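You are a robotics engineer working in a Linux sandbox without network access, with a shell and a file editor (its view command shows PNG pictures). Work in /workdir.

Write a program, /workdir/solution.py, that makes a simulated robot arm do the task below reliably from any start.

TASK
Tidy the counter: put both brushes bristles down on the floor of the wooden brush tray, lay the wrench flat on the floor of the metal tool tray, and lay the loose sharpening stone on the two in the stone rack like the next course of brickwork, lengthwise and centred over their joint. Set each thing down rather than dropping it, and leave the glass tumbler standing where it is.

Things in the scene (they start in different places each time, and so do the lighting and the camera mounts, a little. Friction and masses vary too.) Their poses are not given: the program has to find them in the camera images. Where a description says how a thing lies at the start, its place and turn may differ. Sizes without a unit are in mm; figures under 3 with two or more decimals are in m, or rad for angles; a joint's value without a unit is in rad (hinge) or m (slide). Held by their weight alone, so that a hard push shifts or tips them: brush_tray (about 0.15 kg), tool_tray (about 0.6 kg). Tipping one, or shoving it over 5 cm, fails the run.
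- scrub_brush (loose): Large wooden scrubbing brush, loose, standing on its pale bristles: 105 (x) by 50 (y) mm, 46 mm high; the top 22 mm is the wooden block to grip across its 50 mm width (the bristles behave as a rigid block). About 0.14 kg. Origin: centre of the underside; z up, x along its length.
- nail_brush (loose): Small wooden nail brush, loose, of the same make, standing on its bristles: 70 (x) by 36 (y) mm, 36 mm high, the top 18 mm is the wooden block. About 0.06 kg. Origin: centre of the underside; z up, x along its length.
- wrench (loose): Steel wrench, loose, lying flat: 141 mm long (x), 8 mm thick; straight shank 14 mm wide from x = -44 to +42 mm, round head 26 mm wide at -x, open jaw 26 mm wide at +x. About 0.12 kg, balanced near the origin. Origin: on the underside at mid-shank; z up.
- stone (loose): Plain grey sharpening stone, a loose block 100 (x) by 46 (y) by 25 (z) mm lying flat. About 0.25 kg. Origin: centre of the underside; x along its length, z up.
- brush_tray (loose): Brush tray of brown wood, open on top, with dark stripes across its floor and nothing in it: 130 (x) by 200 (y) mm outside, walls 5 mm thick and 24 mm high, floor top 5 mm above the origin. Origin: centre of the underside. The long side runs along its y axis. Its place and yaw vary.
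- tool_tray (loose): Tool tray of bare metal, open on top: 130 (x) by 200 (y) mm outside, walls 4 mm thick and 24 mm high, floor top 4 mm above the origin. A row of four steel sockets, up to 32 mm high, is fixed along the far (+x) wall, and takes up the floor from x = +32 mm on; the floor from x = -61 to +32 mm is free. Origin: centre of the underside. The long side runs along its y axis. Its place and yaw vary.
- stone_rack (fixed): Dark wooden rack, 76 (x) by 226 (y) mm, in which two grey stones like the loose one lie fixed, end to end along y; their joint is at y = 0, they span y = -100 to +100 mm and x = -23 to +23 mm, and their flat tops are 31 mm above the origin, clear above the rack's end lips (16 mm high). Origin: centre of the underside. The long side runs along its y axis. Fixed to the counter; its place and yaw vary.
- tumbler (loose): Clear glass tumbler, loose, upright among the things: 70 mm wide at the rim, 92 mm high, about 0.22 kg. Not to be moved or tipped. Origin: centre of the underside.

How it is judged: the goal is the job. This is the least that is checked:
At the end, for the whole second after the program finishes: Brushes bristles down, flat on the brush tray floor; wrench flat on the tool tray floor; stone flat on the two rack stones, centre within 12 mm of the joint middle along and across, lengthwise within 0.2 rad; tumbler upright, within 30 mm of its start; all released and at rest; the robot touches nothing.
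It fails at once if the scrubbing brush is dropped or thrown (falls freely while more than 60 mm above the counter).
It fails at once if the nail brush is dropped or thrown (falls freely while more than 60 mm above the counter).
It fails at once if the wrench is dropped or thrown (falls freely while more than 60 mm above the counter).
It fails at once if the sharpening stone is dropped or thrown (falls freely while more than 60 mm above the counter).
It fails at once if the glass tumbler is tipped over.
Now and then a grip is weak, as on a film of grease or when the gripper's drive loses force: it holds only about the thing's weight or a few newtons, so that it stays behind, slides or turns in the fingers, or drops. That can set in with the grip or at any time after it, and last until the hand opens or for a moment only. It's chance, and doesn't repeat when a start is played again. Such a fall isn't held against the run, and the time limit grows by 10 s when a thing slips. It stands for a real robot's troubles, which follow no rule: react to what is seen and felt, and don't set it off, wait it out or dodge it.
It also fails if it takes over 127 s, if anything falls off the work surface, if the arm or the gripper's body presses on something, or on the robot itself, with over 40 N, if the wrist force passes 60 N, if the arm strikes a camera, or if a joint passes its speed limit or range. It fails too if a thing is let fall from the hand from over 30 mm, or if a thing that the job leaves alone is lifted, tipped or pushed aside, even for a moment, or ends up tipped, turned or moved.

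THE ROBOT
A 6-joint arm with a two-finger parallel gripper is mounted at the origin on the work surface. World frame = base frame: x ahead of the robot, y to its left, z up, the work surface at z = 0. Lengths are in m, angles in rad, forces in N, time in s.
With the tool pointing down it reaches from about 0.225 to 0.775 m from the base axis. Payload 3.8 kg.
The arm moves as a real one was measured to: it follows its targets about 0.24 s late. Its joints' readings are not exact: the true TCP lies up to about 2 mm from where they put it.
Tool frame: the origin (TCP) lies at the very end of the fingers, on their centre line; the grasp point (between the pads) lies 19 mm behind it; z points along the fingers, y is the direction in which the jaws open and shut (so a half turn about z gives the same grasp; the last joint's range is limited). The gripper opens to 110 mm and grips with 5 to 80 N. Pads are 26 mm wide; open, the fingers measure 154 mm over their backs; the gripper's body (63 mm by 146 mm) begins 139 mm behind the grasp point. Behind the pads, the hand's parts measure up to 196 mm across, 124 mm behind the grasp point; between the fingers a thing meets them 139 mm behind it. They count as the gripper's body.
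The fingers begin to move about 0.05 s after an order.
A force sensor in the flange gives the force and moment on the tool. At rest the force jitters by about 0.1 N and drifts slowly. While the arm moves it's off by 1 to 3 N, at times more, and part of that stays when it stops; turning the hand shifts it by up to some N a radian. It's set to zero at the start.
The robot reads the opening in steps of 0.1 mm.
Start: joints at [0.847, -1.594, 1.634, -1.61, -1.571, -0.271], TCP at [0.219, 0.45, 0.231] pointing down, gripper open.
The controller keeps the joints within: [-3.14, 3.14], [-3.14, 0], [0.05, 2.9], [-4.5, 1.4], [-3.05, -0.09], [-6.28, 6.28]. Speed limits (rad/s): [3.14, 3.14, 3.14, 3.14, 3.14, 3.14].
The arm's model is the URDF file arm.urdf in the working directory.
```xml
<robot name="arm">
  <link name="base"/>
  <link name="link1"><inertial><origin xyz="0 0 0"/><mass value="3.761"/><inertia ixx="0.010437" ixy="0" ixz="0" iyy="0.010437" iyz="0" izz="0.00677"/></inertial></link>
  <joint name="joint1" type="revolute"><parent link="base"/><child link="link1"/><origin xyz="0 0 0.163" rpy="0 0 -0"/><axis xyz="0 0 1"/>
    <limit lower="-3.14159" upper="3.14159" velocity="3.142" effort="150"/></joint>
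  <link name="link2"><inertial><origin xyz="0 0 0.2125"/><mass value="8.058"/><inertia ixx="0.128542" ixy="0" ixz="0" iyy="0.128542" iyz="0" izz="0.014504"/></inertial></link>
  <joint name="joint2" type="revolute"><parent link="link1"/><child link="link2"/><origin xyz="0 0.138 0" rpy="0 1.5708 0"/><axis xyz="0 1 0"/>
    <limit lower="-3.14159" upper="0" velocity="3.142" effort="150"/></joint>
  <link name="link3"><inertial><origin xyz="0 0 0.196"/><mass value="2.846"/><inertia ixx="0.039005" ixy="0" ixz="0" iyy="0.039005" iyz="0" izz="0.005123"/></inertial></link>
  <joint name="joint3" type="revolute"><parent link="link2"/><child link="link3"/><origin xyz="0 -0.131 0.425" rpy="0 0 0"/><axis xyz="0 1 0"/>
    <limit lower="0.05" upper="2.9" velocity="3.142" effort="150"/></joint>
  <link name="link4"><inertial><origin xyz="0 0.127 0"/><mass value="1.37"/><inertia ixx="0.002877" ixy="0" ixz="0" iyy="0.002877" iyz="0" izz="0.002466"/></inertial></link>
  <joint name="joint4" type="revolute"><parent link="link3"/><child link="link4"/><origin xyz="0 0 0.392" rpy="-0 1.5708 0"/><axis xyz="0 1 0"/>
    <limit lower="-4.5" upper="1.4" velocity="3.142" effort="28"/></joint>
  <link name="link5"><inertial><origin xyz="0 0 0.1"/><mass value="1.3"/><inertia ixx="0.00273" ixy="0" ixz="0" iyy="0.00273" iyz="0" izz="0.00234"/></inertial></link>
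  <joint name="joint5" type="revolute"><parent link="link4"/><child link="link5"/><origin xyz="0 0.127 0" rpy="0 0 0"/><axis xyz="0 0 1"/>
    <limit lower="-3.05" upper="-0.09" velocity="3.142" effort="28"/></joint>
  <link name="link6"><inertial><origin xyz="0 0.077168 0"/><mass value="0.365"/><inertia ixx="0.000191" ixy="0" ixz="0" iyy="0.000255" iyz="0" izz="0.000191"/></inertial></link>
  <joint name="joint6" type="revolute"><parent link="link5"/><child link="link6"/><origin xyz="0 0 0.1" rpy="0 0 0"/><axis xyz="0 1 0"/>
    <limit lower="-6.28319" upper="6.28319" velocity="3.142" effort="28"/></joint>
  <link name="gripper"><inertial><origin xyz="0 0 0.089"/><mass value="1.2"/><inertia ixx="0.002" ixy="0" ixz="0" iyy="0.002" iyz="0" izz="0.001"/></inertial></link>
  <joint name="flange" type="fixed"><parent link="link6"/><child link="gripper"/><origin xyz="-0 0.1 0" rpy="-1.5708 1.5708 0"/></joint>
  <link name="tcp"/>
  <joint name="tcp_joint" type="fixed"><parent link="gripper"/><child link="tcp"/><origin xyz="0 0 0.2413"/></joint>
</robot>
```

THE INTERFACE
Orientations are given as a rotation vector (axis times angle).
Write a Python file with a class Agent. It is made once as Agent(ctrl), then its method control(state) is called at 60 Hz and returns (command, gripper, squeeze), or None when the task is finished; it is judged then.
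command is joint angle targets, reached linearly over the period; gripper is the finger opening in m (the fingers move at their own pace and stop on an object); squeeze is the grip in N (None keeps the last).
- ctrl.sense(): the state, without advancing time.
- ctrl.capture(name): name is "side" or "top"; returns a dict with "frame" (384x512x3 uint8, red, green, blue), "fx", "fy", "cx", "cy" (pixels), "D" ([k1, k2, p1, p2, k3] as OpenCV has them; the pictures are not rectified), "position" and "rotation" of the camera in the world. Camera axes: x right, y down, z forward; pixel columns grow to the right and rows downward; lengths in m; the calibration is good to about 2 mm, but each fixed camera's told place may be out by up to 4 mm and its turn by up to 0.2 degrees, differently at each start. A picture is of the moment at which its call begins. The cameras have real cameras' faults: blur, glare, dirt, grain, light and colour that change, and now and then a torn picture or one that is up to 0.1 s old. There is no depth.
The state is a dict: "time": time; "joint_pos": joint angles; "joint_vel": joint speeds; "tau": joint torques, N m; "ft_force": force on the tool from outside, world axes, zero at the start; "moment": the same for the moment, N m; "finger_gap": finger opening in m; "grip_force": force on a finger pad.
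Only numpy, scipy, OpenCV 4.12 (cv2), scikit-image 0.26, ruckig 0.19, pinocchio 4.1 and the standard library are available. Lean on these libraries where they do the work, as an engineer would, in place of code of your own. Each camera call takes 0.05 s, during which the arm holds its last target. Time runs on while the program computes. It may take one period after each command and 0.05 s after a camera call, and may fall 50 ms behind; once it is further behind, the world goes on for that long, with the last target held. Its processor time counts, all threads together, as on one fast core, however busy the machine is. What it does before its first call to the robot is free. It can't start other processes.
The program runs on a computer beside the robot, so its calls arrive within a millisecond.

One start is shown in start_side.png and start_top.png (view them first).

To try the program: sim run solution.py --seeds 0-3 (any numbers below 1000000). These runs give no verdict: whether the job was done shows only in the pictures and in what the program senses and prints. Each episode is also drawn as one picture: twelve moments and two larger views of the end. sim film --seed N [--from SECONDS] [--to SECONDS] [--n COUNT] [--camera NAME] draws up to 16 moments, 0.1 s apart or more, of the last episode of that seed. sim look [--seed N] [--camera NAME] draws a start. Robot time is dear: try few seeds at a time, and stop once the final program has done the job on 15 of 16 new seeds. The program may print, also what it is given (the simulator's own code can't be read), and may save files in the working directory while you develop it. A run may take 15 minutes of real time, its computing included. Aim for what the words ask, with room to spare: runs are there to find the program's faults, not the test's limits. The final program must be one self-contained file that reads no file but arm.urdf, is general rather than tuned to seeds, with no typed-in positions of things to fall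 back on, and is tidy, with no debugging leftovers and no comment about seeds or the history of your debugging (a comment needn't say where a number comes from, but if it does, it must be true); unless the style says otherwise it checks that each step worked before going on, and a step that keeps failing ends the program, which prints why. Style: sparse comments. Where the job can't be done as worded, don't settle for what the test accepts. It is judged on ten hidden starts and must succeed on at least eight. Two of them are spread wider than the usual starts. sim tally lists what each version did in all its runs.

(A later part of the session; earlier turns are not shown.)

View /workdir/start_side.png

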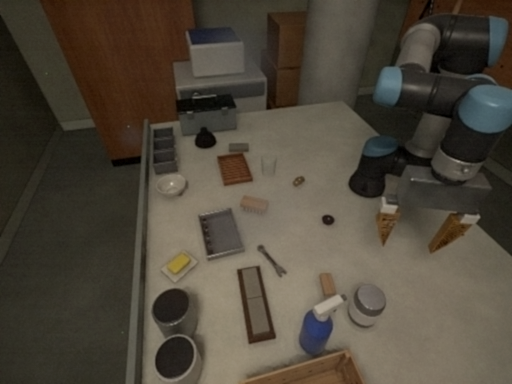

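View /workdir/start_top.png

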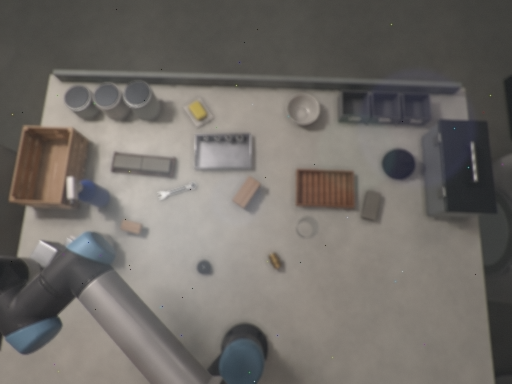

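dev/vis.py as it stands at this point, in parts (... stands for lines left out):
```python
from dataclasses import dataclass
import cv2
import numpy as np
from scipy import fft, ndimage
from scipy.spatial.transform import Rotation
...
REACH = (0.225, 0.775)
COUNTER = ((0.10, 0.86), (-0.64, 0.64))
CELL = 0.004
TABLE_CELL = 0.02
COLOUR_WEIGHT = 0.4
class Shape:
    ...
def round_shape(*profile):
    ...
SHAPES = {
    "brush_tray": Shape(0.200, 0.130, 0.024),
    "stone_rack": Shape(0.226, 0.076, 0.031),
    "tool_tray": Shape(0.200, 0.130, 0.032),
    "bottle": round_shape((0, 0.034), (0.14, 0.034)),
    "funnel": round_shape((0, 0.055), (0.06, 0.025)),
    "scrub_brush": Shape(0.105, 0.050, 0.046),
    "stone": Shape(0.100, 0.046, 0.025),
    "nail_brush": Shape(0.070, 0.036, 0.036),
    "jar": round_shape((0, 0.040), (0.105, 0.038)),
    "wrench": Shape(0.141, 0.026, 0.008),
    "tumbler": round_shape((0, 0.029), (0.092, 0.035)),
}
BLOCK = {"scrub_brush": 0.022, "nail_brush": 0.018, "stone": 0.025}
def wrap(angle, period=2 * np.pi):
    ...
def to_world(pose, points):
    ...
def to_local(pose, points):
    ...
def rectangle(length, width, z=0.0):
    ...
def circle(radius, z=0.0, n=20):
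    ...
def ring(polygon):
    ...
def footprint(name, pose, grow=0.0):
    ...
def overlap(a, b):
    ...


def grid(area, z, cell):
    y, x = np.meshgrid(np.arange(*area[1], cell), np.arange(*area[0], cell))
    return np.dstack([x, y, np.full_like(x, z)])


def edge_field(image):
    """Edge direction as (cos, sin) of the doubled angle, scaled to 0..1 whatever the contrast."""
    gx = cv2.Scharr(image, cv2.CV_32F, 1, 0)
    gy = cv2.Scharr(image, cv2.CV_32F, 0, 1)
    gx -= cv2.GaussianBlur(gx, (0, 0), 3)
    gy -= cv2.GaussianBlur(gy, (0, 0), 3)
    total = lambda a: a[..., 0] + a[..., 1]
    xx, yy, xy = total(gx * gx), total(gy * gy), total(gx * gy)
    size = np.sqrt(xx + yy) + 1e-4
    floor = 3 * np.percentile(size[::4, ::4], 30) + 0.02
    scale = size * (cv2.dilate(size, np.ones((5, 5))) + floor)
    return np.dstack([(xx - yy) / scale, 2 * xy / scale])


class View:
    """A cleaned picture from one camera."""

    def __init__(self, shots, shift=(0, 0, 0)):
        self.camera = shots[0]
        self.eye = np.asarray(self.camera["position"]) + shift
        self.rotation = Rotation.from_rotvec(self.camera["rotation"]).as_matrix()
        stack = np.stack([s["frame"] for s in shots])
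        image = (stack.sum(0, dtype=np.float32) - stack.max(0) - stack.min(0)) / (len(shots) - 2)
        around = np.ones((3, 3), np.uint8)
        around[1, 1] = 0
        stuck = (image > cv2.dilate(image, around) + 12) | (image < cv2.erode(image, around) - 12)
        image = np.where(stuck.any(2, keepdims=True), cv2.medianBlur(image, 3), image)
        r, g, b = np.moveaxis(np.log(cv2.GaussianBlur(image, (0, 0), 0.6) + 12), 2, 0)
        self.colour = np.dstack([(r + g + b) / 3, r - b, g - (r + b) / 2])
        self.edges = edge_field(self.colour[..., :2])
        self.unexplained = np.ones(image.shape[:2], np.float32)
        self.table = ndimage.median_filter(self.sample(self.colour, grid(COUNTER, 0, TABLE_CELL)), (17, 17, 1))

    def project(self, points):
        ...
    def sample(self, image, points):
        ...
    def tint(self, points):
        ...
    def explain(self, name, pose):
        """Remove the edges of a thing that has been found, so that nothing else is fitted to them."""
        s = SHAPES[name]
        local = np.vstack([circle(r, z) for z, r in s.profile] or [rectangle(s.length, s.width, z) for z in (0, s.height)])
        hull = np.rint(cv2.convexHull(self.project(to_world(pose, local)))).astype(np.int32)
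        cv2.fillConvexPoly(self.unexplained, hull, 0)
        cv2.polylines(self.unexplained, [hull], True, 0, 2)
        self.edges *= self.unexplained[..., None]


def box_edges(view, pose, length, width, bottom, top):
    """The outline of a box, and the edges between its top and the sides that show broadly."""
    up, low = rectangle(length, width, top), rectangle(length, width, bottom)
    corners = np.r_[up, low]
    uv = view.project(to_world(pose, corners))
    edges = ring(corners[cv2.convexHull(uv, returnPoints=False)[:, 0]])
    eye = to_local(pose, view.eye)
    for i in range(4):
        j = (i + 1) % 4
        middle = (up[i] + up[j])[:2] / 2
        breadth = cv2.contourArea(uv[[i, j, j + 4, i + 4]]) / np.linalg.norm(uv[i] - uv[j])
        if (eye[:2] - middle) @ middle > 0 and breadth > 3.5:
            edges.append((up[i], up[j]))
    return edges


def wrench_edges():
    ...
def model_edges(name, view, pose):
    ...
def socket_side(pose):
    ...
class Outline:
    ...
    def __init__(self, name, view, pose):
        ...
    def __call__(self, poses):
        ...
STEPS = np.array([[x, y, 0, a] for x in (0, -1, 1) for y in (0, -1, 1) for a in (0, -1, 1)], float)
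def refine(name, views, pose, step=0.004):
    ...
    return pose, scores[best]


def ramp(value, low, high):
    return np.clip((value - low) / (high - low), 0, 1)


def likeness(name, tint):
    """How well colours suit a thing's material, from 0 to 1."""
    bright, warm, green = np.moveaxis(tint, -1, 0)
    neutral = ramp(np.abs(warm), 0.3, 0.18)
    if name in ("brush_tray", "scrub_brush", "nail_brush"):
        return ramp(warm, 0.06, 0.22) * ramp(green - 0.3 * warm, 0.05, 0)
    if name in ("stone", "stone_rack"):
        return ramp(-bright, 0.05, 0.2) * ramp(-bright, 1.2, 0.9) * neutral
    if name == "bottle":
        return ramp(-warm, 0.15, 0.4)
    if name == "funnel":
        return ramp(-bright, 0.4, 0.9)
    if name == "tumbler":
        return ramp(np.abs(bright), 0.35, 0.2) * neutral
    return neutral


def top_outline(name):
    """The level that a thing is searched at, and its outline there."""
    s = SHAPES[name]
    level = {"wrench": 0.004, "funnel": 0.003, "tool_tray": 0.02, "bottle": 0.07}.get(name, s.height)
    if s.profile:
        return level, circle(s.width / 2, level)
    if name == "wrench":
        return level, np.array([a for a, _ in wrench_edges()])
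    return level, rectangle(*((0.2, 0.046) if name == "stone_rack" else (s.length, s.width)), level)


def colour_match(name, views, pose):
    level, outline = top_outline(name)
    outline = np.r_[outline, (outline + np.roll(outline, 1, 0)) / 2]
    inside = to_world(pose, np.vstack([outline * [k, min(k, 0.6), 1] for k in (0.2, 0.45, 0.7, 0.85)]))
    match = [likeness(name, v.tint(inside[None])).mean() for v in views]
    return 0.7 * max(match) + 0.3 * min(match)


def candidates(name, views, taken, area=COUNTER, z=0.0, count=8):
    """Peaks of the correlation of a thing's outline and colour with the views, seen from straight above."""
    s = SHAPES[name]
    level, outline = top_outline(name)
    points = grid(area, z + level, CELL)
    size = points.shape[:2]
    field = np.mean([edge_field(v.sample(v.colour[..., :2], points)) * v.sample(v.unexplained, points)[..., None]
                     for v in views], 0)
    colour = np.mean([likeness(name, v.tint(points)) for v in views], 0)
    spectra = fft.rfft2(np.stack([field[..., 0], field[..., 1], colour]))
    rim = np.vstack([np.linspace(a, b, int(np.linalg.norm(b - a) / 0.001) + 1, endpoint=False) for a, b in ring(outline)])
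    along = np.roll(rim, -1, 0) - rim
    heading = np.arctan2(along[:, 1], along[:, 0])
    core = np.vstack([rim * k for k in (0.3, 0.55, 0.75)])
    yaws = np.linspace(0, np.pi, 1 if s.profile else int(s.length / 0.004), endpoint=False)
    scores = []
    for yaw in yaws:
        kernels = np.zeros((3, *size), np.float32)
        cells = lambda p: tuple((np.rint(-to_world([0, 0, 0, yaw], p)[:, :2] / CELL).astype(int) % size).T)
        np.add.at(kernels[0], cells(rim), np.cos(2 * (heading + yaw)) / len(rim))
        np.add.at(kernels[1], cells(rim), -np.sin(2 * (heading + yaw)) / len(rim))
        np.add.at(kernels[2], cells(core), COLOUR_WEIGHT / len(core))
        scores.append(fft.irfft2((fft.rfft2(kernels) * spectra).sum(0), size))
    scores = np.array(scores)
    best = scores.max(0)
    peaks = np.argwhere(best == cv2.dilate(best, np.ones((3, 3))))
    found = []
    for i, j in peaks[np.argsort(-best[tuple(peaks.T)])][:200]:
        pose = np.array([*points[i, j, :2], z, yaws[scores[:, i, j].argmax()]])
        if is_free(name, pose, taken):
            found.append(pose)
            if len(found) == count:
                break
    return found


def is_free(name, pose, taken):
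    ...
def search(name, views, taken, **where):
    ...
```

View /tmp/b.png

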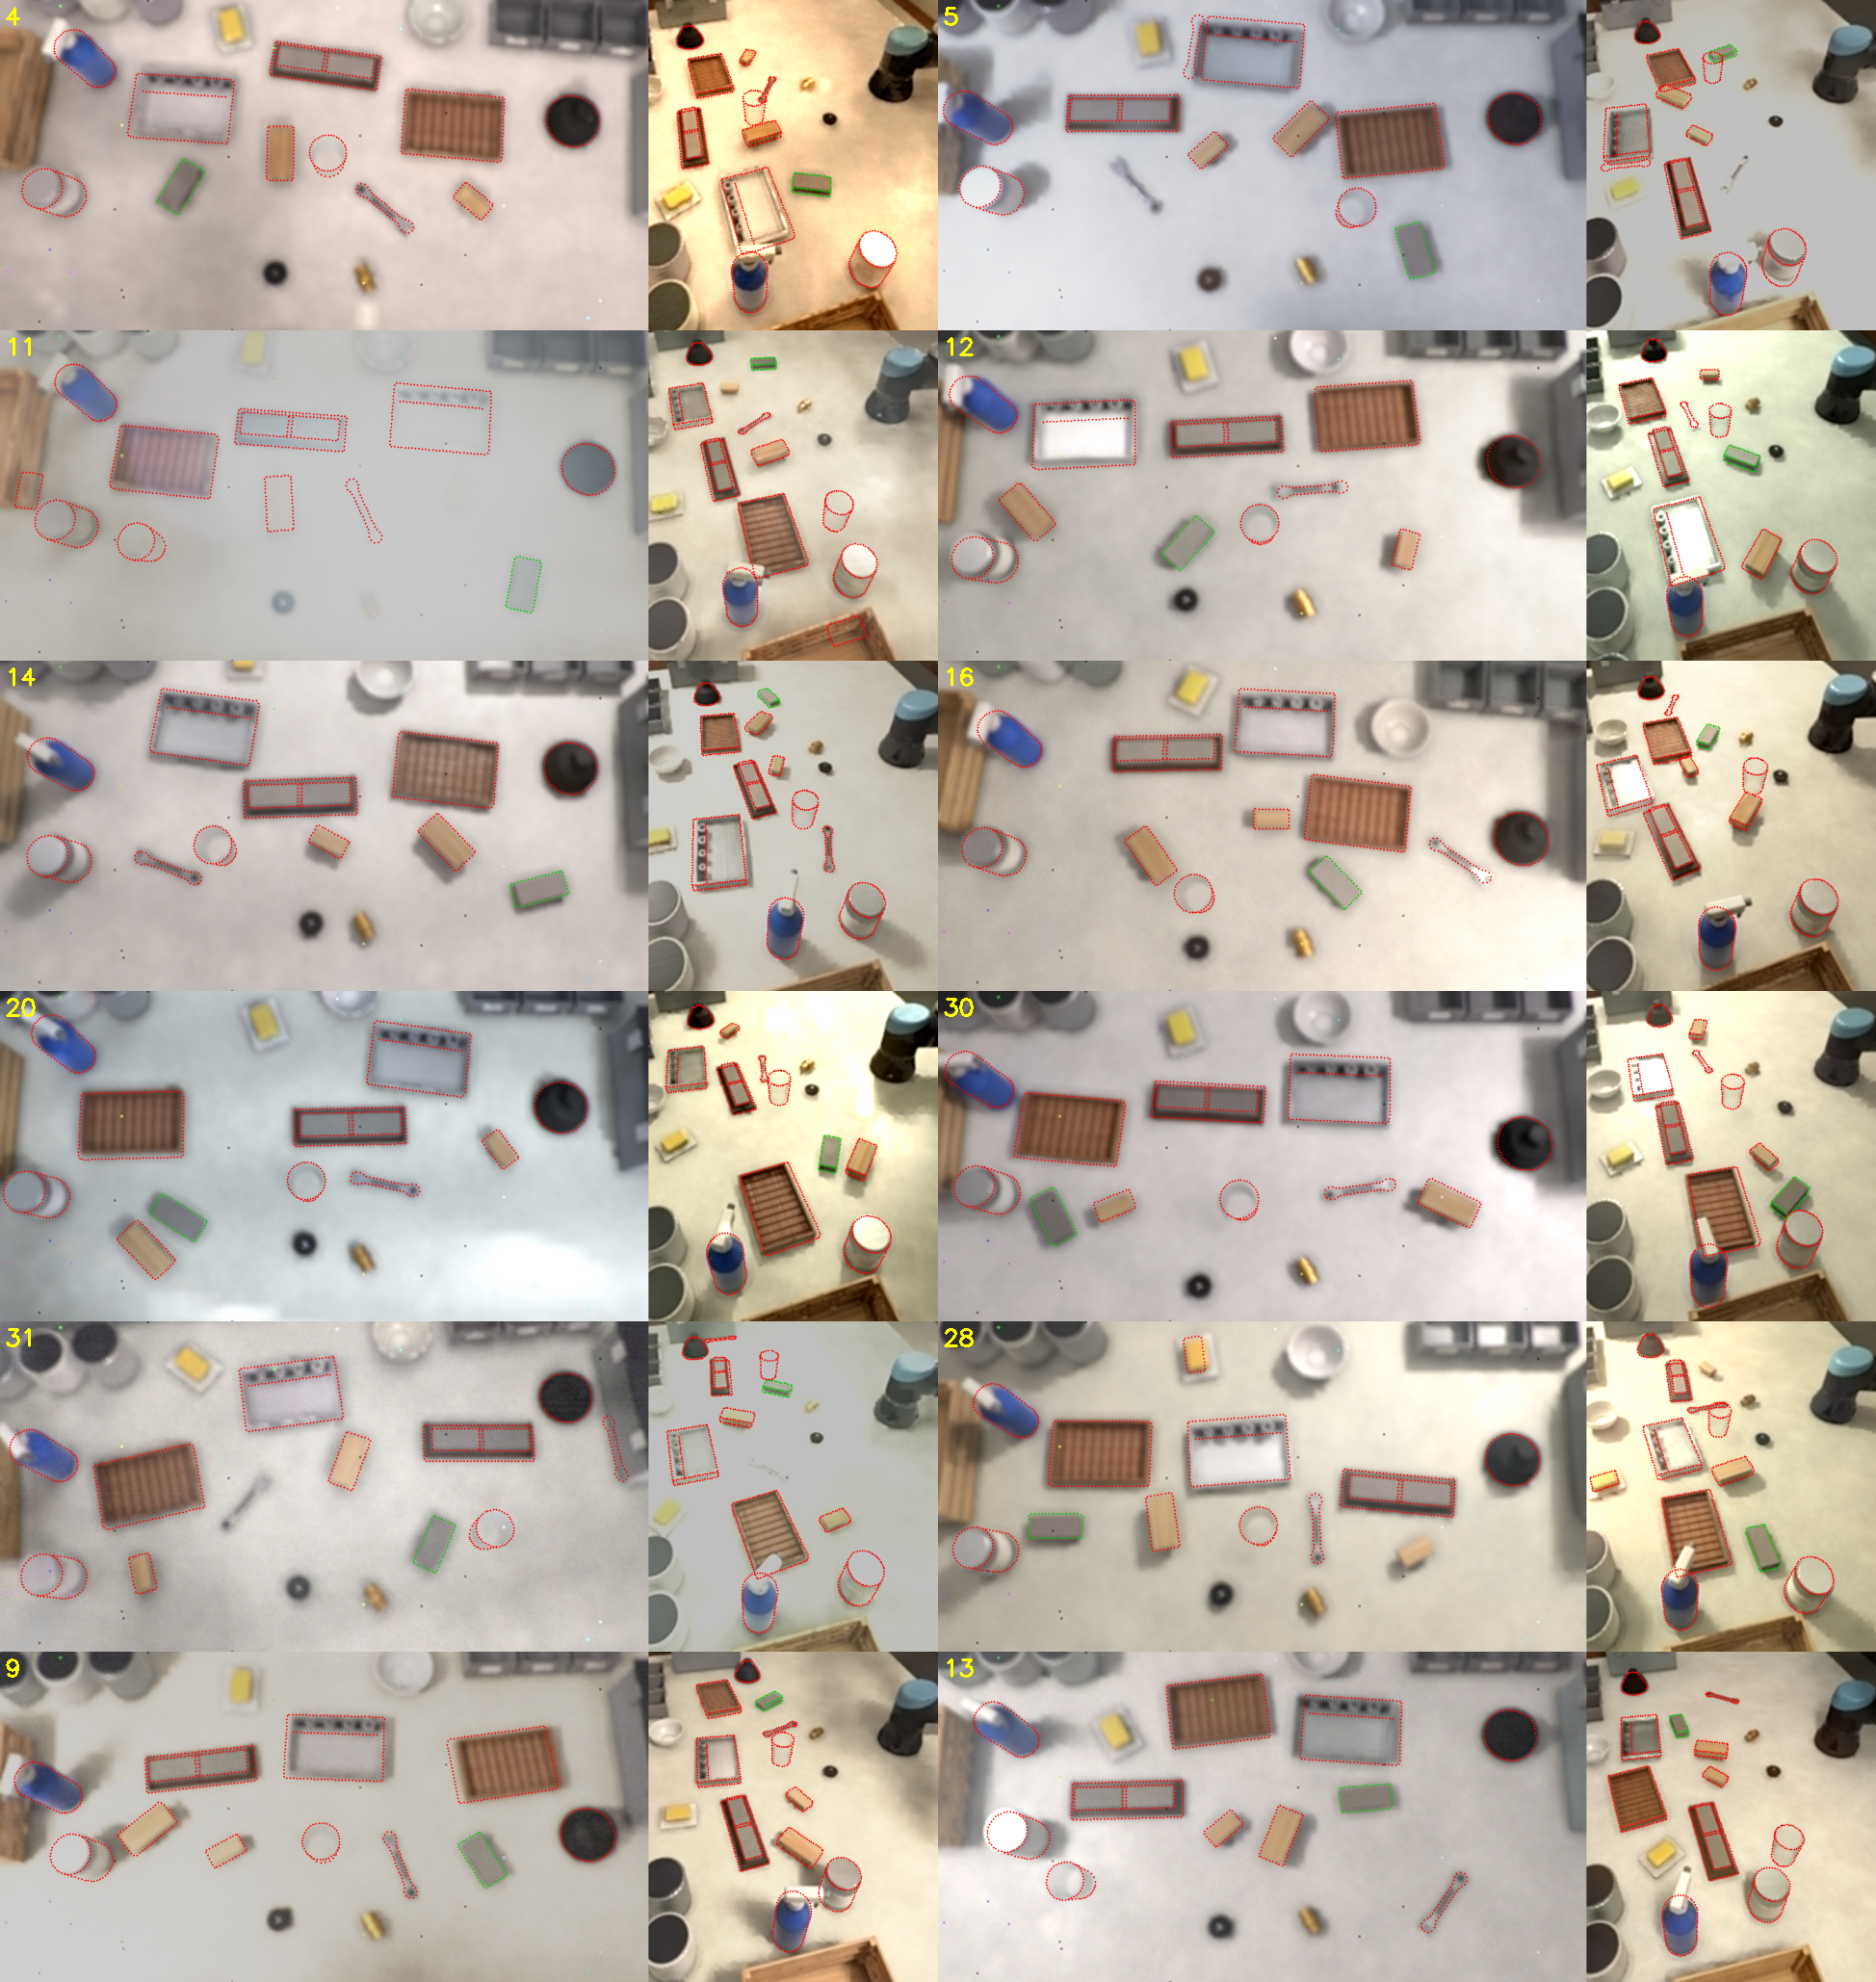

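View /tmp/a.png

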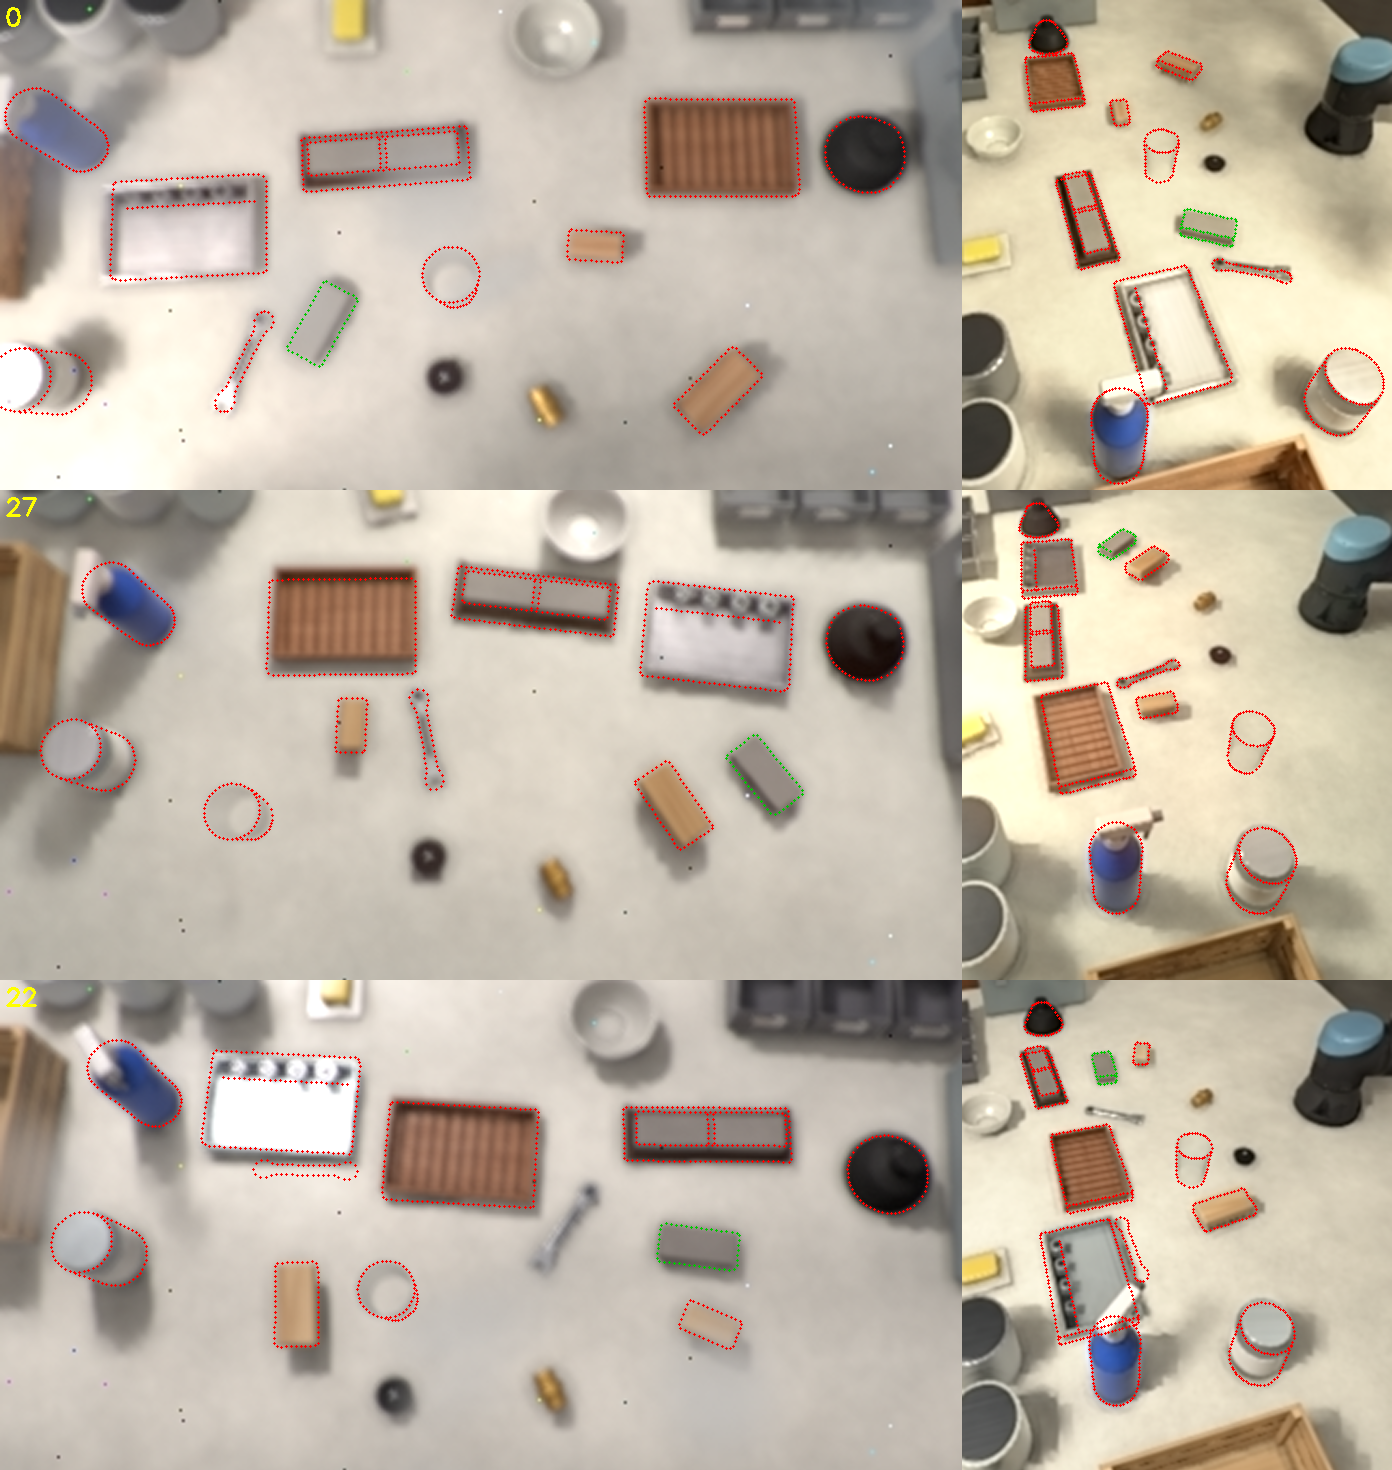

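```bash
cd /workdir; cat > /tmp/z.py <<'E'
import sys,pickle; sys.path.insert(0,'dev')
from vis import *
np.set_printoptions(precision=2,suppress=True,linewidth=200,floatmode='fixed',sign=' ')
R=pickle.load(open('/tmp/R.pkl','rb'))
for s in range(36):
    d=pickle.load(open(f'data/s{s}.pkl','rb')); V=[View(d['top']),View(d['side'])]
    T=R[s][1]; o=[]
    g=grid(((.58,.86),(0,.35)),.03,.004); t=cv2.blur(V[0].tint(g),(5,5)); i=np.unravel_index((t[...,2]+.1*t[...,1]).argmax(),t.shape[:2])
    for v in V:
        for n in ['scrub_brush','nail_brush']:
            o.append(v.tint(to_world(T[n],rectangle(.03,.01,SHAPES[n].height))[None])[0].mean(0))
        o.append(v.tint(g[i][None,None])[0,0])
    print(s,*o)
E
python /tmp/z.py
```

```text
0 [-0.22  0.42 -0.00] [-0.25  0.41 -0.00] [-0.19  0.71  0.29] [-0.21  0.37 -0.00] [-0.26  0.32 -0.00] [-0.19  0.66  0.29]
1 [-0.22  0.38  0.04] [-0.25  0.39  0.04] [-0.03  0.67  0.29] [-0.26  0.45  0.05] [-0.30  0.31  0.03] [-0.04  0.71  0.31]
2 [-0.21  0.43  0.04] [-0.27  0.48  0.04] [-0.24  0.79  0.27] [-0.22  0.45  0.04] [-0.23  0.30  0.02] [-0.23  0.70  0.24]
3 [-0.18  0.42  0.03] [-0.08  0.29  0.02] [-0.18  0.66  0.21] [-0.20  0.43  0.03] [-0.12  0.36  0.02] [-0.19  0.70  0.21]
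4 [-0.35  0.48  0.05] [-0.23  0.40  0.04] [-0.18  0.75  0.28] [-0.38  0.54  0.06] [-0.26  0.30  0.03] [-0.14  0.69  0.26]
5 [-0.27  0.38  0.03] [-0.25  0.34  0.03] [-0.20  0.73  0.25] [-0.19  0.42  0.08] [-0.13  0.30  0.08] [-0.20  0.59  0.30]
6 [-0.15  0.40  0.03] [-0.20  0.37  0.03] [-0.17  0.75  0.28] [-0.13  0.39  0.03] [-0.17  0.30  0.02] [-0.08  0.57  0.24]
7 [-0.19  0.42  0.03] [-0.28  0.44  0.03] [-0.19  0.54  0.19] [-0.19  0.44  0.05] [-0.23  0.35  0.05] [-0.15  0.40  0.17]
8 [-0.18  0.36  0.01] [-0.14  0.34  0.01] [-0.20  0.73  0.30] [-0.13  0.27  0.01] [-0.14  0.29 -0.00] [-0.18  0.59  0.23]
9 [-0.14  0.32  0.06] [-0.09  0.21  0.05] [-0.21  0.63  0.26] [-0.22  0.44  0.00] [-0.14  0.28  0.00] [-0.21  0.61  0.18]
10 [-0.19  0.44  0.03] [-0.15  0.37  0.03] [-0.14  0.63  0.29] [-0.22  0.38  0.02] [-0.13  0.20  0.00] [-0.05  0.30  0.14]
11 [-0.01  0.03 -0.00] [-0.21  0.24 -0.01] [-0.07  0.23  0.10] [-0.24  0.36 -0.00] [-0.62  0.45 -0.02] [-0.09  0.47  0.23]
12 [-0.23  0.41  0.02] [-0.22  0.35  0.00] [-0.12  0.75  0.29] [-0.19  0.41  0.01] [-0.20  0.22 -0.00] [ 0.04  0.46  0.17]
13 [-0.24  0.40  0.04] [-0.23  0.35  0.02] [-0.14  0.60  0.21] [-0.25  0.43  0.04] [-0.28  0.39  0.04] [-0.22  0.83  0.30]
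14 [-0.24  0.35  0.02] [-0.17  0.30  0.03] [-0.23  0.66  0.21] [-0.29  0.42  0.05] [-0.19  0.30  0.05] [-0.17  0.50  0.23]
15 [-0.29  0.38  0.05] [-0.30  0.39  0.04] [-0.20  0.73  0.31] [-0.29  0.40  0.05] [-0.26  0.24  0.01] [-0.03  0.40  0.18]
16 [-0.30  0.46  0.03] [-0.17  0.36  0.03] [-0.11  0.67  0.27] [-0.25  0.41  0.02] [-0.15  0.26  0.03] [-0.04  0.29  0.11]
17 [-0.24  0.38  0.03] [-0.25  0.39  0.03] [-0.26  0.79  0.28] [-0.22  0.43  0.06] [-0.24  0.36  0.02] [-0.26  0.77  0.28]
18 [-0.30  0.42  0.04] [-0.29  0.33  0.03] [-0.17  0.53  0.25] [-0.25  0.33  0.05] [-0.25  0.20  0.02] [-0.08  0.24  0.11]
19 [-0.21  0.37  0.05] [-0.27  0.41  0.05] [-0.22  0.71  0.23] [-0.20  0.34  0.02] [-0.25  0.34  0.03] [-0.19  0.60  0.19]
20 [-0.23  0.36  0.02] [-0.30  0.37  0.01] [-0.26  0.66  0.22] [-0.34  0.41  0.03] [-0.32  0.26  0.01] [-0.28  0.72  0.25]
21 [-0.30  0.39  0.00] [-0.24  0.34  0.01] [-0.05  0.27  0.07] [-0.32  0.43  0.00] [-0.22  0.23 -0.00] [-0.26  0.61  0.19]
22 [-0.24  0.35  0.02] [-0.13  0.18  0.01] [-0.14  0.44  0.13] [-0.23  0.39  0.03] [-0.15  0.22  0.02] [-0.14  0.44  0.13]
23 [-0.11  0.28  0.04] [-0.22  0.38  0.05] [-0.13  0.66  0.25] [-0.12  0.33  0.05] [-0.22  0.32  0.04] [-0.13  0.51  0.21]
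24 [-0.23  0.44  0.06] [-0.11  0.34  0.05] [-0.22  0.74  0.29] [-0.23  0.42  0.05] [-0.12  0.29  0.04] [-0.23  0.73  0.28]
25 [-0.00  0.31  0.02] [-0.09  0.36  0.03] [-0.21  0.75  0.25] [-0.01  0.30  0.03] [-0.10  0.38  0.03] [-0.02  0.43  0.14]
26 [-0.29  0.41  0.04] [-0.21  0.42  0.04] [-0.25  0.73  0.34] [-0.19  0.39  0.08] [-0.09  0.24  0.08] [-0.13  0.39  0.19]
27 [-0.36  0.47  0.03] [-0.25  0.39  0.03] [-0.14  0.66  0.26] [-0.33  0.40  0.02] [-0.23  0.33  0.02] [-0.11  0.48  0.22]
28 [-0.14  0.33  0.02] [-0.18  0.66  0.16] [-0.18  0.69  0.17] [-0.11  0.31  0.02] [-0.11  0.44  0.11] [-0.12  0.47  0.12]
29 [-0.27  0.39  0.03] [-0.17  0.34  0.03] [-0.21  0.70  0.28] [-0.23  0.28 -0.01] [-0.13  0.20 -0.01] [-0.11  0.31  0.12]
30 [-0.34  0.37  0.03] [-0.30  0.37  0.05] [-0.24  0.76  0.32] [-0.27  0.32  0.02] [-0.22  0.30  0.03] [-0.11  0.45  0.18]
31 [-0.12  0.29  0.02] [-0.21  0.39  0.04] [-0.16  0.73  0.22] [-0.07  0.20  0.10] [-0.15  0.33  0.10] [-0.13  0.40  0.20]
32 [-0.27  0.34  0.04] [-0.25  0.35  0.04] [-0.22  0.73  0.27] [-0.31  0.35  0.04] [-0.29  0.30  0.03] [-0.27  0.85  0.34]
33 [-0.07  0.38  0.01] [-0.20  0.42  0.01] [-0.13  0.68  0.25] [-0.08  0.31 -0.01] [-0.10  0.22 -0.01] [-0.05  0.55  0.19]
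34 [-0.15  0.41  0.03] [-0.20  0.41  0.03] [-0.22  0.78  0.27] [-0.09  0.39  0.02] [-0.16  0.21 -0.00] [-0.02  0.46  0.14]
35 [-0.26  0.34  0.03] [-0.37  0.36  0.03] [-0.29  0.77  0.32] [-0.24  0.33  0.03] [-0.34  0.26  0.01] [-0.23  0.58  0.20]
```

```bash
cd /workdir; python - <<'E'
s=open('dev/vis.py').read()
a=s.index('def edge_field'); b=s.index('class View')
s=s[:a]+'''def gradients(image):
    return cv2.Scharr(image, cv2.CV_32F, 1, 0), cv2.Scharr(image, cv2.CV_32F, 0, 1)


def local_contrast(size):
    return cv2.dilate(size, np.ones((5, 5))) + 3 * np.percentile(size[::4, ::4], 30) + 0.02


def edge_field(image):
    """Edge direction as (cos, sin) of the doubled angle, scaled to 0..1 whatever the contrast."""
    gx, gy = gradients(image)
    xx, yy, xy = (a[..., 0] + a[..., 1] for a in (gx * gx, gy * gy, gx * gy))
    size = np.sqrt(xx + yy) + 1e-4
    sharp = np.maximum(1 - 0.5 * cv2.GaussianBlur(size, (0, 0), 2.5) / size, 0)
    return np.dstack([xx - yy, 2 * xy]) * (sharp / size / local_contrast(size))[..., None]


def slope_field(image):
    """The gradient, scaled to 0..1 whatever the contrast."""
    gx, gy = gradients(image)
    return np.dstack([gx, gy]) / local_contrast(np.hypot(gx, gy))[..., None]


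'''+s[b:]
s=s.replace('''        self.edges = edge_field(self.colour[..., :2])
''','''        bright, warm = self.colour[..., 0], self.colour[..., 1]
        edges = edge_field(self.colour[..., :2])
        self.wood_edges = np.dstack([edges, slope_field(warm - 0.15 * bright)])
        self.grey_edges = np.dstack([edges, slope_field(-bright)])
        grey = np.clip((bright - 2.4) * 78, 0, 255).astype(np.uint8)
        ridge = np.abs(cv2.medianBlur(grey, 15).astype(np.float32) / 78 + 2.4 - bright)
        self.ridge = cv2.GaussianBlur(ridge, (0, 0), 0.8)
''').replace("        self.edges *= self.unexplained[..., None]\n","        self.wood_edges *= self.unexplained[..., None]\n        self.grey_edges *= self.unexplained[..., None]\n        self.ridge *= self.unexplained\n")
a=s.index('def box_edges'); b=s.index('STEPS =')
s=s[:a]+'''def marked(edges, polarity):
    """Polarity is +1 where the inner side is the darker or, for wood, the warmer; 0 where it may be either."""
    return [(np.asarray(a), np.asarray(b), polarity) for a, b in edges]


def box_edges(view, pose, length, width, bottom, top, polarity=1):
    """The outline of a box, and the edges between its top and the sides that show broadly."""
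    up, low = rectangle(length, width, top), rectangle(length, width, bottom)
    corners = np.r_[up, low]
    uv = view.project(to_world(pose, corners))
    edges = marked(ring(corners[cv2.convexHull(uv, returnPoints=False)[:, 0]]), polarity)
    eye = to_local(pose, view.eye)
    for i in range(4):
        j = (i + 1) % 4
        middle = (up[i] + up[j])[:2] / 2
        breadth = cv2.contourArea(uv[[i, j, j + 4, i + 4]]) / np.linalg.norm(uv[i] - uv[j])
        if (eye[:2] - middle) @ middle > 0 and breadth > 3.5:
            edges += marked([(up[i], up[j])], 0)
    return edges


def wrench_outline():
    half = np.array([[-70.5, 4], [-65, 11], [-57, 13], [-49, 11], [-43, 7], [43, 7], [49, 11], [57, 13],
                     [65, 11], [70.5, 4]]) / 1000
    outline = np.r_[half * [1, -1], half[::-1]]
    return np.c_[outline, np.full(len(outline), SHAPES["wrench"].height / 2)]


def socket_side(pose):
    """Which way along the tool tray's short axis its far wall lies."""
    return np.sign(-to_local(pose, np.zeros(3))[1])


def model_edges(name, view, pose):
    s = SHAPES[name]
    if name in BLOCK:
        return box_edges(view, pose, s.length, s.width, s.height - BLOCK[name], s.height)
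    if name == "wrench":
        return marked(ring(wrench_outline()), 0)
    if name == "brush_tray":
        return box_edges(view, pose, s.length, s.width, 0, s.height)
    if name == "tool_tray":
        y = 0.036 * socket_side(pose)
        sockets = marked([([-0.09, y, 0.008], [0.09, y, 0.008])], -1)
        return box_edges(view, pose, s.length, s.width, 0, 0.024, 0) + sockets
    if name == "stone_rack":
        joint = [([x, -0.023, s.height], [x, 0.023, s.height]) for x in (-0.004, 0.004)]
        return (marked(ring(rectangle(0.2, 0.046, s.height)), -1) + marked(joint, 0)
                + marked(ring(rectangle(s.length, s.width, 0.006)), 1))
    points = np.vstack([circle(r, z) for z, r in s.profile])
    hull = cv2.convexHull(view.project(to_world(pose, points)), returnPoints=False)[:, 0]
    lid = ring(circle(*s.profile[-1][::-1])) if name in ("jar", "tumbler") else []
    return marked(ring(points[hull]) + lid, 0)


class Outline:
    """Scores poses near a given one by how well the thing's edges lie on the picture's."""

    def __init__(self, name, view, pose):
        self.view = view
        self.field = view.wood_edges if "brush" in name else view.grey_edges
        edges = model_edges(name, view, pose)
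        ends = view.project(to_world(pose, [p for a, b, _ in edges for p in (a, b)])).reshape(-1, 2, 2)
        centre = view.project(to_world(pose, [[0, 0, SHAPES[name].height]]))[0]
        points, weights = [], []
        for (a, b, polarity), (u, v) in zip(edges, ends):
            length = np.hypot(*(v - u)) + 1e-6
            normal = np.array([u[1] - v[1], v[0] - u[0]]) / length
            x, y = normal * np.copysign(1, normal @ (centre - u))
            k = 0.3 if polarity else 1
            n = int(length / 2 + 0.7)
            points += [a + (b - a) * (i + 0.5) / n for i in range(n)]
            weights += [(k * (x * x - y * y), k * 2 * x * y, 0.7 * polarity * x, 0.7 * polarity * y)] * n
        self.points, self.weights = np.array(points), np.array(weights) / len(weights)

    def __call__(self, poses):
        return np.einsum("...ij,ij->...", self.view.sample(self.field, to_world(poses, self.points)), self.weights)


'''+s[b:]
s=s.replace("np.array([a for a, _ in wrench_edges()])","wrench_outline()")
s=s.replace('''def likeness(name, tint):''','def likeness(name, view, points):').replace("np.moveaxis(tint, -1, 0)","np.moveaxis(view.tint(points), -1, 0)")
s=s.replace('''    if name in ("brush_tray", "scrub_brush", "nail_brush"):
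        return ramp(warm, 0.06, 0.22) * ramp(green - 0.3 * warm, 0.05, 0)
''','''    if name == "brush_tray":
        return ramp(warm, 0.06, 0.22)
    if "brush" in name:
        return ramp(warm, 0.06, 0.2) * ramp(warm, 0.68, 0.54) * ramp(green, 0.13, 0.07) * ramp(-bright, 0.65, 0.45)
    if name == "wrench":
        return ramp(view.sample(view.ridge, points), 0.015, 0.08) * neutral
''').replace("likeness(name, v.tint(points))","likeness(name, v, points)")
s=s.replace('''    match = [likeness(name, v.tint(inside[None])).mean() for v in views]
''','''    match = [likeness(name, v, inside[None]).mean() for v in views]
    if name in LOOSE:
        s = SHAPES[name]
        box = rectangle(s.length + 0.024, s.width + 0.02, level)
        outside = to_world(pose, np.vstack([np.linspace(a, b, 6, endpoint=False) for a, b in ring(box)]))
        match = [m - 0.7 * likeness(name, v, outside[None]).mean() for m, v in zip(match, views)]
''').replace("BLOCK = {",'LOOSE = ("scrub_brush", "nail_brush", "stone", "wrench")\nBLOCK = {')
open('dev/vis.py','w').write(s)
E
export OMP_NUM_THREADS=1; python dev/tv.py $(seq 0 35)
```

```text
  0 brush_t 0.57/0.44  stone_r 0.52/0.03  tool_tr 0.28/0.15  bottle 0.27/-0.23  funnel 0.46/0.05  scrub_b 0.60/0.18  stone 0.36/0.19  nail_br 0.62/0.10  jar 0.30/0.18  wrench 0.26/0.11  tumbler 0.24/0.13  t=2.2 [ 2.5 -1. ]
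  1 brush_t 0.58/0.31  stone_r 0.46/0.23  tool_tr 0.35/0.16  bottle 0.31/-0.23  funnel 0.54/0.07  scrub_b 0.66/0.16  stone 0.49/0.13  nail_br 0.62/0.11  jar 0.26/0.18  wrench 0.45/0.05  tumbler 0.22/0.07  t=2.1 [-5.    5.25]
  2 brush_t 0.58/0.36  stone_r 0.50/0.05  tool_tr 0.37/0.17  bottle 0.35/-0.16  funnel 0.56/0.18  scrub_b 0.59/0.09  stone 0.47/0.17  nail_br 0.58/0.16  jar 0.30/0.16  wrench 0.46/0.07  tumbler 0.36/0.06  t=2.1 [-4.5  -5.25]
  3 brush_t 0.61/0.32  stone_r 0.50/-0.03  tool_tr 0.26/0.16  bottle 0.17/-0.19  funnel 0.52/0.05  scrub_b 0.52/0.13  stone 0.34/0.06  nail_br 0.52/0.00  jar 0.39/0.13  wrench 0.34/-0.00  tumbler 0.21/0.12  t=2.0 [-0.5 -2.5]
  4 brush_t 0.52/0.24  stone_r 0.48/-0.04  tool_tr 0.26/0.25! bottle 0.20/0.19! funnel 0.61/0.09  scrub_b 0.61/0.12  stone 0.57/0.02  nail_br 0.62/0.07  jar 0.33/0.18  wrench 0.37/0.05  tumbler 0.21/0.08  t=1.8 [-5.75 -5.75]
  5 brush_t 0.54/0.30  stone_r 0.52/0.13  tool_tr 0.39/0.32  bottle 0.25/-0.28  funnel 0.57/0.08  scrub_b 0.46/0.15  stone 0.40/0.12  nail_br 0.58/0.19  jar 0.29/0.15  wrench 0.16/0.02  tumbler 0.19/0.08  t=2.1 [-4.  2.]
  6 brush_t 0.55/0.30  stone_r 0.49/-0.10  tool_tr 0.25/0.11  bottle 0.26/-0.21  funnel 0.50/0.07  scrub_b 0.59/0.15  stone 0.54/0.03  nail_br 0.61/0.01  jar 0.27/0.10  wrench 0.30/0.04  tumbler 0.26/0.06  t=2.1 [-3. -3.]
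  7 brush_t 0.59/0.33  stone_r 0.51/0.04  tool_tr 0.31/0.21  bottle 0.31/-0.22  funnel 0.54/0.23  scrub_b 0.55/0.19  stone 0.41/0.10  nail_br 0.61/0.16  jar 0.33/0.13  wrench 0.47/-0.01  tumbler 0.32/0.11  t=2.0 [-2.75 -1.75]
  8 brush_t 0.62/0.31  stone_r 0.51/0.10  tool_tr 0.32/0.00  bottle 0.33/-0.21  funnel 0.54/0.06  scrub_b 0.65/0.15  stone 0.52/0.18  nail_br 0.62/0.14  jar 0.25/0.17  wrench 0.28/0.08  tumbler 0.31/0.11  t=1.8 [0.25 3.25]
  9 brush_t 0.57/0.39  stone_r 0.53/0.04  tool_tr 0.37/0.16  bottle 0.28/-0.23  funnel 0.52/0.04  scrub_b 0.55/0.15  stone 0.42/0.16  nail_br 0.63/0.03  jar 0.25/0.14  wrench 0.36/-0.05  tumbler 0.26/0.08  t=2.0 [-1.25 -5.5 ]
 10 brush_t 0.56/0.37  stone_r 0.55/0.06  tool_tr 0.33/0.20  bottle 0.31/-0.20  funnel 0.55/-0.04  scrub_b 0.66/0.17  stone 0.49/0.23  nail_br 0.58/0.24  jar 0.23/0.13  wrench 0.32/0.07  tumbler 0.15/0.08  t=2.0 [  0.   -10.25]
 11 brush_t 0.45/0.25  stone_r 0.28/0.01  tool_tr 0.25/0.19  bottle 0.35/-0.21  funnel 0.38/0.04  scrub_b 0.42/0.09  stone 0.50/0.06  nail_br 0.31/0.10  jar 0.34/0.11  wrench 0.11/-0.02  tumbler 0.23/0.12  t=2.0 [-9.    0.25]
 12 brush_t 0.59/0.32  stone_r 0.48/0.23  tool_tr 0.29/0.23! bottle 0.33/-0.20  funnel 0.43/0.06  scrub_b 0.64/0.13  stone 0.31/0.29! nail_br 0.56/0.16  jar 0.32/0.19  wrench 0.16/0.04  tumbler 0.38/0.14  t=2.2 [-2.75  0.25]
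 13 brush_t 0.60/0.27  stone_r 0.56/0.10  tool_tr 0.35/0.32! bottle 0.33/-0.19  funnel 0.55/0.15  scrub_b 0.59/0.10  stone 0.58/0.15  nail_br 0.65/0.18  jar 0.32/0.13  wrench 0.28/-0.03  tumbler 0.37/0.08  t=2.1 [3.25 2.25]
 14 brush_t 0.61/0.25  stone_r 0.48/0.08  tool_tr 0.30/0.23  bottle 0.33/-0.21  funnel 0.54/-0.03  scrub_b 0.59/0.10  stone 0.36/0.18  nail_br 0.60/0.10  jar 0.29/0.16  wrench 0.39/0.02  tumbler 0.41/0.11  t=2.1 [-4.5  3.5]
 15 brush_t 0.59/0.32  stone_r 0.50/0.00  tool_tr 0.30/0.13  bottle 0.36/-0.15  funnel 0.35/0.11  scrub_b 0.62/0.19  stone 0.54/0.17  nail_br 0.56/0.07  jar 0.31/0.12  wrench 0.26/0.00  tumbler 0.31/0.07  t=2.3 [ 0.5 -1. ]
 16 brush_t 0.56/0.26  stone_r 0.49/0.29  tool_tr 0.31/0.23  bottle 0.33/-0.23  funnel 0.48/0.04  scrub_b 0.61/0.09  stone 0.40/0.24  nail_br 0.52/0.13  jar 0.28/0.15  wrench 0.13/-0.02  tumbler 0.28/0.12  t=2.3 [-7.25  1.  ]
 17 brush_t 0.56/0.33  stone_r 0.45/0.18  tool_tr 0.36/0.17  bottle 0.29/-0.21  funnel 0.47/0.11  scrub_b 0.59/0.16  stone 0.49/0.11  nail_br 0.60/0.22  jar 0.29/0.17  wrench 0.32/0.13  tumbler 0.30/0.08  t=1.6 [-7.75  1.25]
 18 brush_t 0.55/0.34  stone_r 0.50/-0.05  tool_tr 0.33/0.20  bottle 0.42/-0.18  funnel 0.57/-0.18  scrub_b 0.57/0.12  stone 0.56/0.10  nail_br 0.63/0.22  jar 0.26/0.10  wrench 0.41/-0.05  tumbler 0.13/0.09! t=2.0 [-0.75 -6.5 ]
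 19 brush_t 0.57/0.29  stone_r 0.47/0.04  tool_tr 0.28/0.13  bottle 0.35/0.09  funnel 0.54/0.13  scrub_b 0.61/0.16  stone 0.52/0.22  nail_br 0.62/0.14  jar 0.28/0.14  wrench 0.25/0.09  tumbler 0.23/0.11  t=2.2 [-3.75  6.5 ]
 20 brush_t 0.59/0.32  stone_r 0.48/0.30  tool_tr 0.32/0.13  bottle 0.32/-0.23  funnel 0.55/0.10  scrub_b 0.64/0.14  stone 0.54/0.01  nail_br 0.59/0.21  jar 0.30/0.14  wrench 0.29/0.03  tumbler 0.32/0.09  t=1.6 [-6.75 -2.75]
 21 brush_t 0.60/0.46  stone_r 0.55/0.00  tool_tr 0.32/0.19  bottle 0.29/-0.16  funnel 0.56/0.01  scrub_b 0.63/0.17  stone 0.45/0.09  nail_br 0.57/-0.01  jar 0.28/0.20  wrench 0.32/0.09  tumbler 0.32/0.08  t=1.8 [ 3.25 -0.25]
 22 brush_t 0.59/0.34  stone_r 0.49/-0.04  tool_tr 0.26/0.18  bottle 0.32/-0.20  funnel 0.57/0.05  scrub_b 0.67/0.14  stone 0.51/0.14  nail_br 0.48/0.05  jar 0.30/0.19  wrench 0.29/0.04  tumbler 0.35/0.12  t=2.2 [-0.75 -3.  ]
 23 brush_t 0.52/0.24  stone_r 0.56/0.33  tool_tr 0.39/0.25  bottle 0.31/-0.20  funnel 0.51/-0.04  scrub_b 0.58/0.19  stone 0.25/0.19  nail_br 0.64/0.10  jar 0.28/0.15  wrench 0.24/0.05  tumbler 0.28/0.14  t=1.8 [ 3.   -6.75]
 24 brush_t 0.51/0.32  stone_r 0.45/0.31  tool_tr 0.36/0.14  bottle 0.29/-0.20  funnel 0.53/0.19  scrub_b 0.60/0.11  stone 0.47/0.05  nail_br 0.57/-0.05  jar 0.33/0.18  wrench 0.23/0.07  tumbler 0.30/0.10  t=2.2 [-7.25 12.5 ]
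 25 brush_t 0.60/0.31  stone_r 0.55/0.07  tool_tr 0.30/0.14  bottle 0.28/-0.19  funnel 0.43/0.01  scrub_b 0.54/0.17  stone 0.41/0.27  nail_br 0.56/0.01  jar 0.26/0.12  wrench 0.31/-0.05  tumbler 0.26/0.10  t=2.2 [-3.5  -0.25]
 26 brush_t 0.54/0.00  stone_r 0.44/0.21  tool_tr 0.31/0.19  bottle 0.25/-0.20  funnel 0.58/0.04  scrub_b 0.67/0.15  stone 0.51/-0.00  nail_br 0.60/0.12  jar 0.24/0.13  wrench 0.43/-0.08  tumbler 0.27/0.08  t=2.0 [-10.    -2.25]
 27 brush_t 0.53/0.37  stone_r 0.46/0.26  tool_tr 0.30/0.24  bottle 0.27/-0.19  funnel 0.42/0.06  scrub_b 0.60/0.13  stone 0.45/0.08  nail_br 0.66/0.04  jar 0.30/0.14  wrench 0.29/0.02  tumbler 0.36/0.08  t=1.5 [ 7.75 -6.5 ]
 28 brush_t 0.62/0.45  stone_r 0.56/0.12  tool_tr 0.34/0.19  bottle 0.37/-0.21  funnel 0.45/-0.05  scrub_b 0.65/0.12  stone 0.35/0.27  nail_br 0.53/0.32  jar 0.26/0.12  wrench 0.28/0.06  tumbler 0.26/0.10  t=2.2 [-1.    0.75]
 29 brush_t 0.60/0.30  stone_r 0.51/0.05  tool_tr 0.40/0.21  bottle 0.33/-0.15  funnel 0.43/-0.06  scrub_b 0.60/0.13  stone 0.39/0.12  nail_br 0.59/0.06  jar 0.34/0.18  wrench 0.40/0.09  tumbler 0.29/0.15  t=2.2 [-2.25 -3.25]
 30 brush_t 0.53/0.31  stone_r 0.39/0.20  tool_tr 0.38/0.23  bottle 0.32/0.09  funnel 0.45/0.11  scrub_b 0.61/0.10  stone 0.52/0.22  nail_br 0.67/0.14  jar 0.28/0.21  wrench 0.19/0.06  tumbler 0.38/0.07  t=2.2 [-8.    2.25]
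 31 brush_t 0.56/0.38  stone_r 0.42/0.00  tool_tr 0.24/0.09  bottle 0.28/-0.22  funnel 0.53/-0.07  scrub_b 0.55/0.10  stone 0.37/0.02  nail_br 0.63/0.23  jar 0.22/0.17! wrench 0.13/-0.03  tumbler 0.12/0.07! t=2.3 [7.25 1.5 ]
 32 brush_t 0.59/0.32  stone_r 0.45/0.01  tool_tr 0.33/0.15  bottle 0.25/-0.15  funnel 0.55/0.16  scrub_b 0.62/0.15  stone 0.59/0.13  nail_br 0.64/0.16  jar 0.31/0.16  wrench 0.18/0.02  tumbler 0.36/0.10  t=2.2 [-4.5  5. ]
 33 brush_t 0.64/0.38  stone_r 0.55/0.02  tool_tr 0.35/0.16  bottle 0.31/-0.23  funnel 0.55/0.05  scrub_b 0.70/0.12  stone 0.24/0.17  nail_br 0.62/0.07  jar 0.29/0.18  wrench 0.40/0.02  tumbler 0.19/0.08  t=2.2 [ 0.  -2.5]
 34 brush_t 0.59/0.38  stone_r 0.55/0.38  tool_tr 0.30/0.17  bottle 0.37/-0.20  funnel 0.48/0.04  scrub_b 0.64/0.20  stone 0.51/0.22  nail_br 0.60/0.03  jar 0.27/0.17  wrench 0.25/-0.04  tumbler 0.40/0.12  t=2.2 [ 2.25 -3.75]
 35 brush_t 0.66/0.38  stone_r 0.54/0.07  tool_tr 0.33/0.17  bottle 0.32/-0.18  funnel 0.53/0.14  scrub_b 0.63/0.08  stone 0.60/0.08  nail_br 0.63/0.17  jar 0.31/0.15  wrench 0.39/0.11  tumbler 0.27/0.07  t=1.9 [ 0. -4.]
brush_tray [-2.3 -1.8  0. ] [ 4.8  5.4 13. ]
stone_rack [-2.5 -1.5  0. ] [4.  3.9 7.2]
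tool_tray [-0.8 -1.   5. ] [ 5.5  4.4 29. ]
bottle [ 0.5 -2.7  0. ] [2.5 4.6 0. ]
funnel [4.  5.5 0. ] [2.  3.1 0. ]
scrub_brush [ 0.  -3.3 -9.5] [ 2.3  4.4 55.8]
stone [0.5 0.5 5. ] [ 3.9  4.6 43. ]
nail_brush [-0.5 -5.   7.1] [ 2.2  3.1 93.5]
jar [3.8 3.8 0. ] [3.4 3.9 0. ]
wrench [0.8 1.5 0. ] [ 3.2  3.4 43.2]
tumbler [0.5 0.3 0. ] [1.8 3.2 0. ]
```

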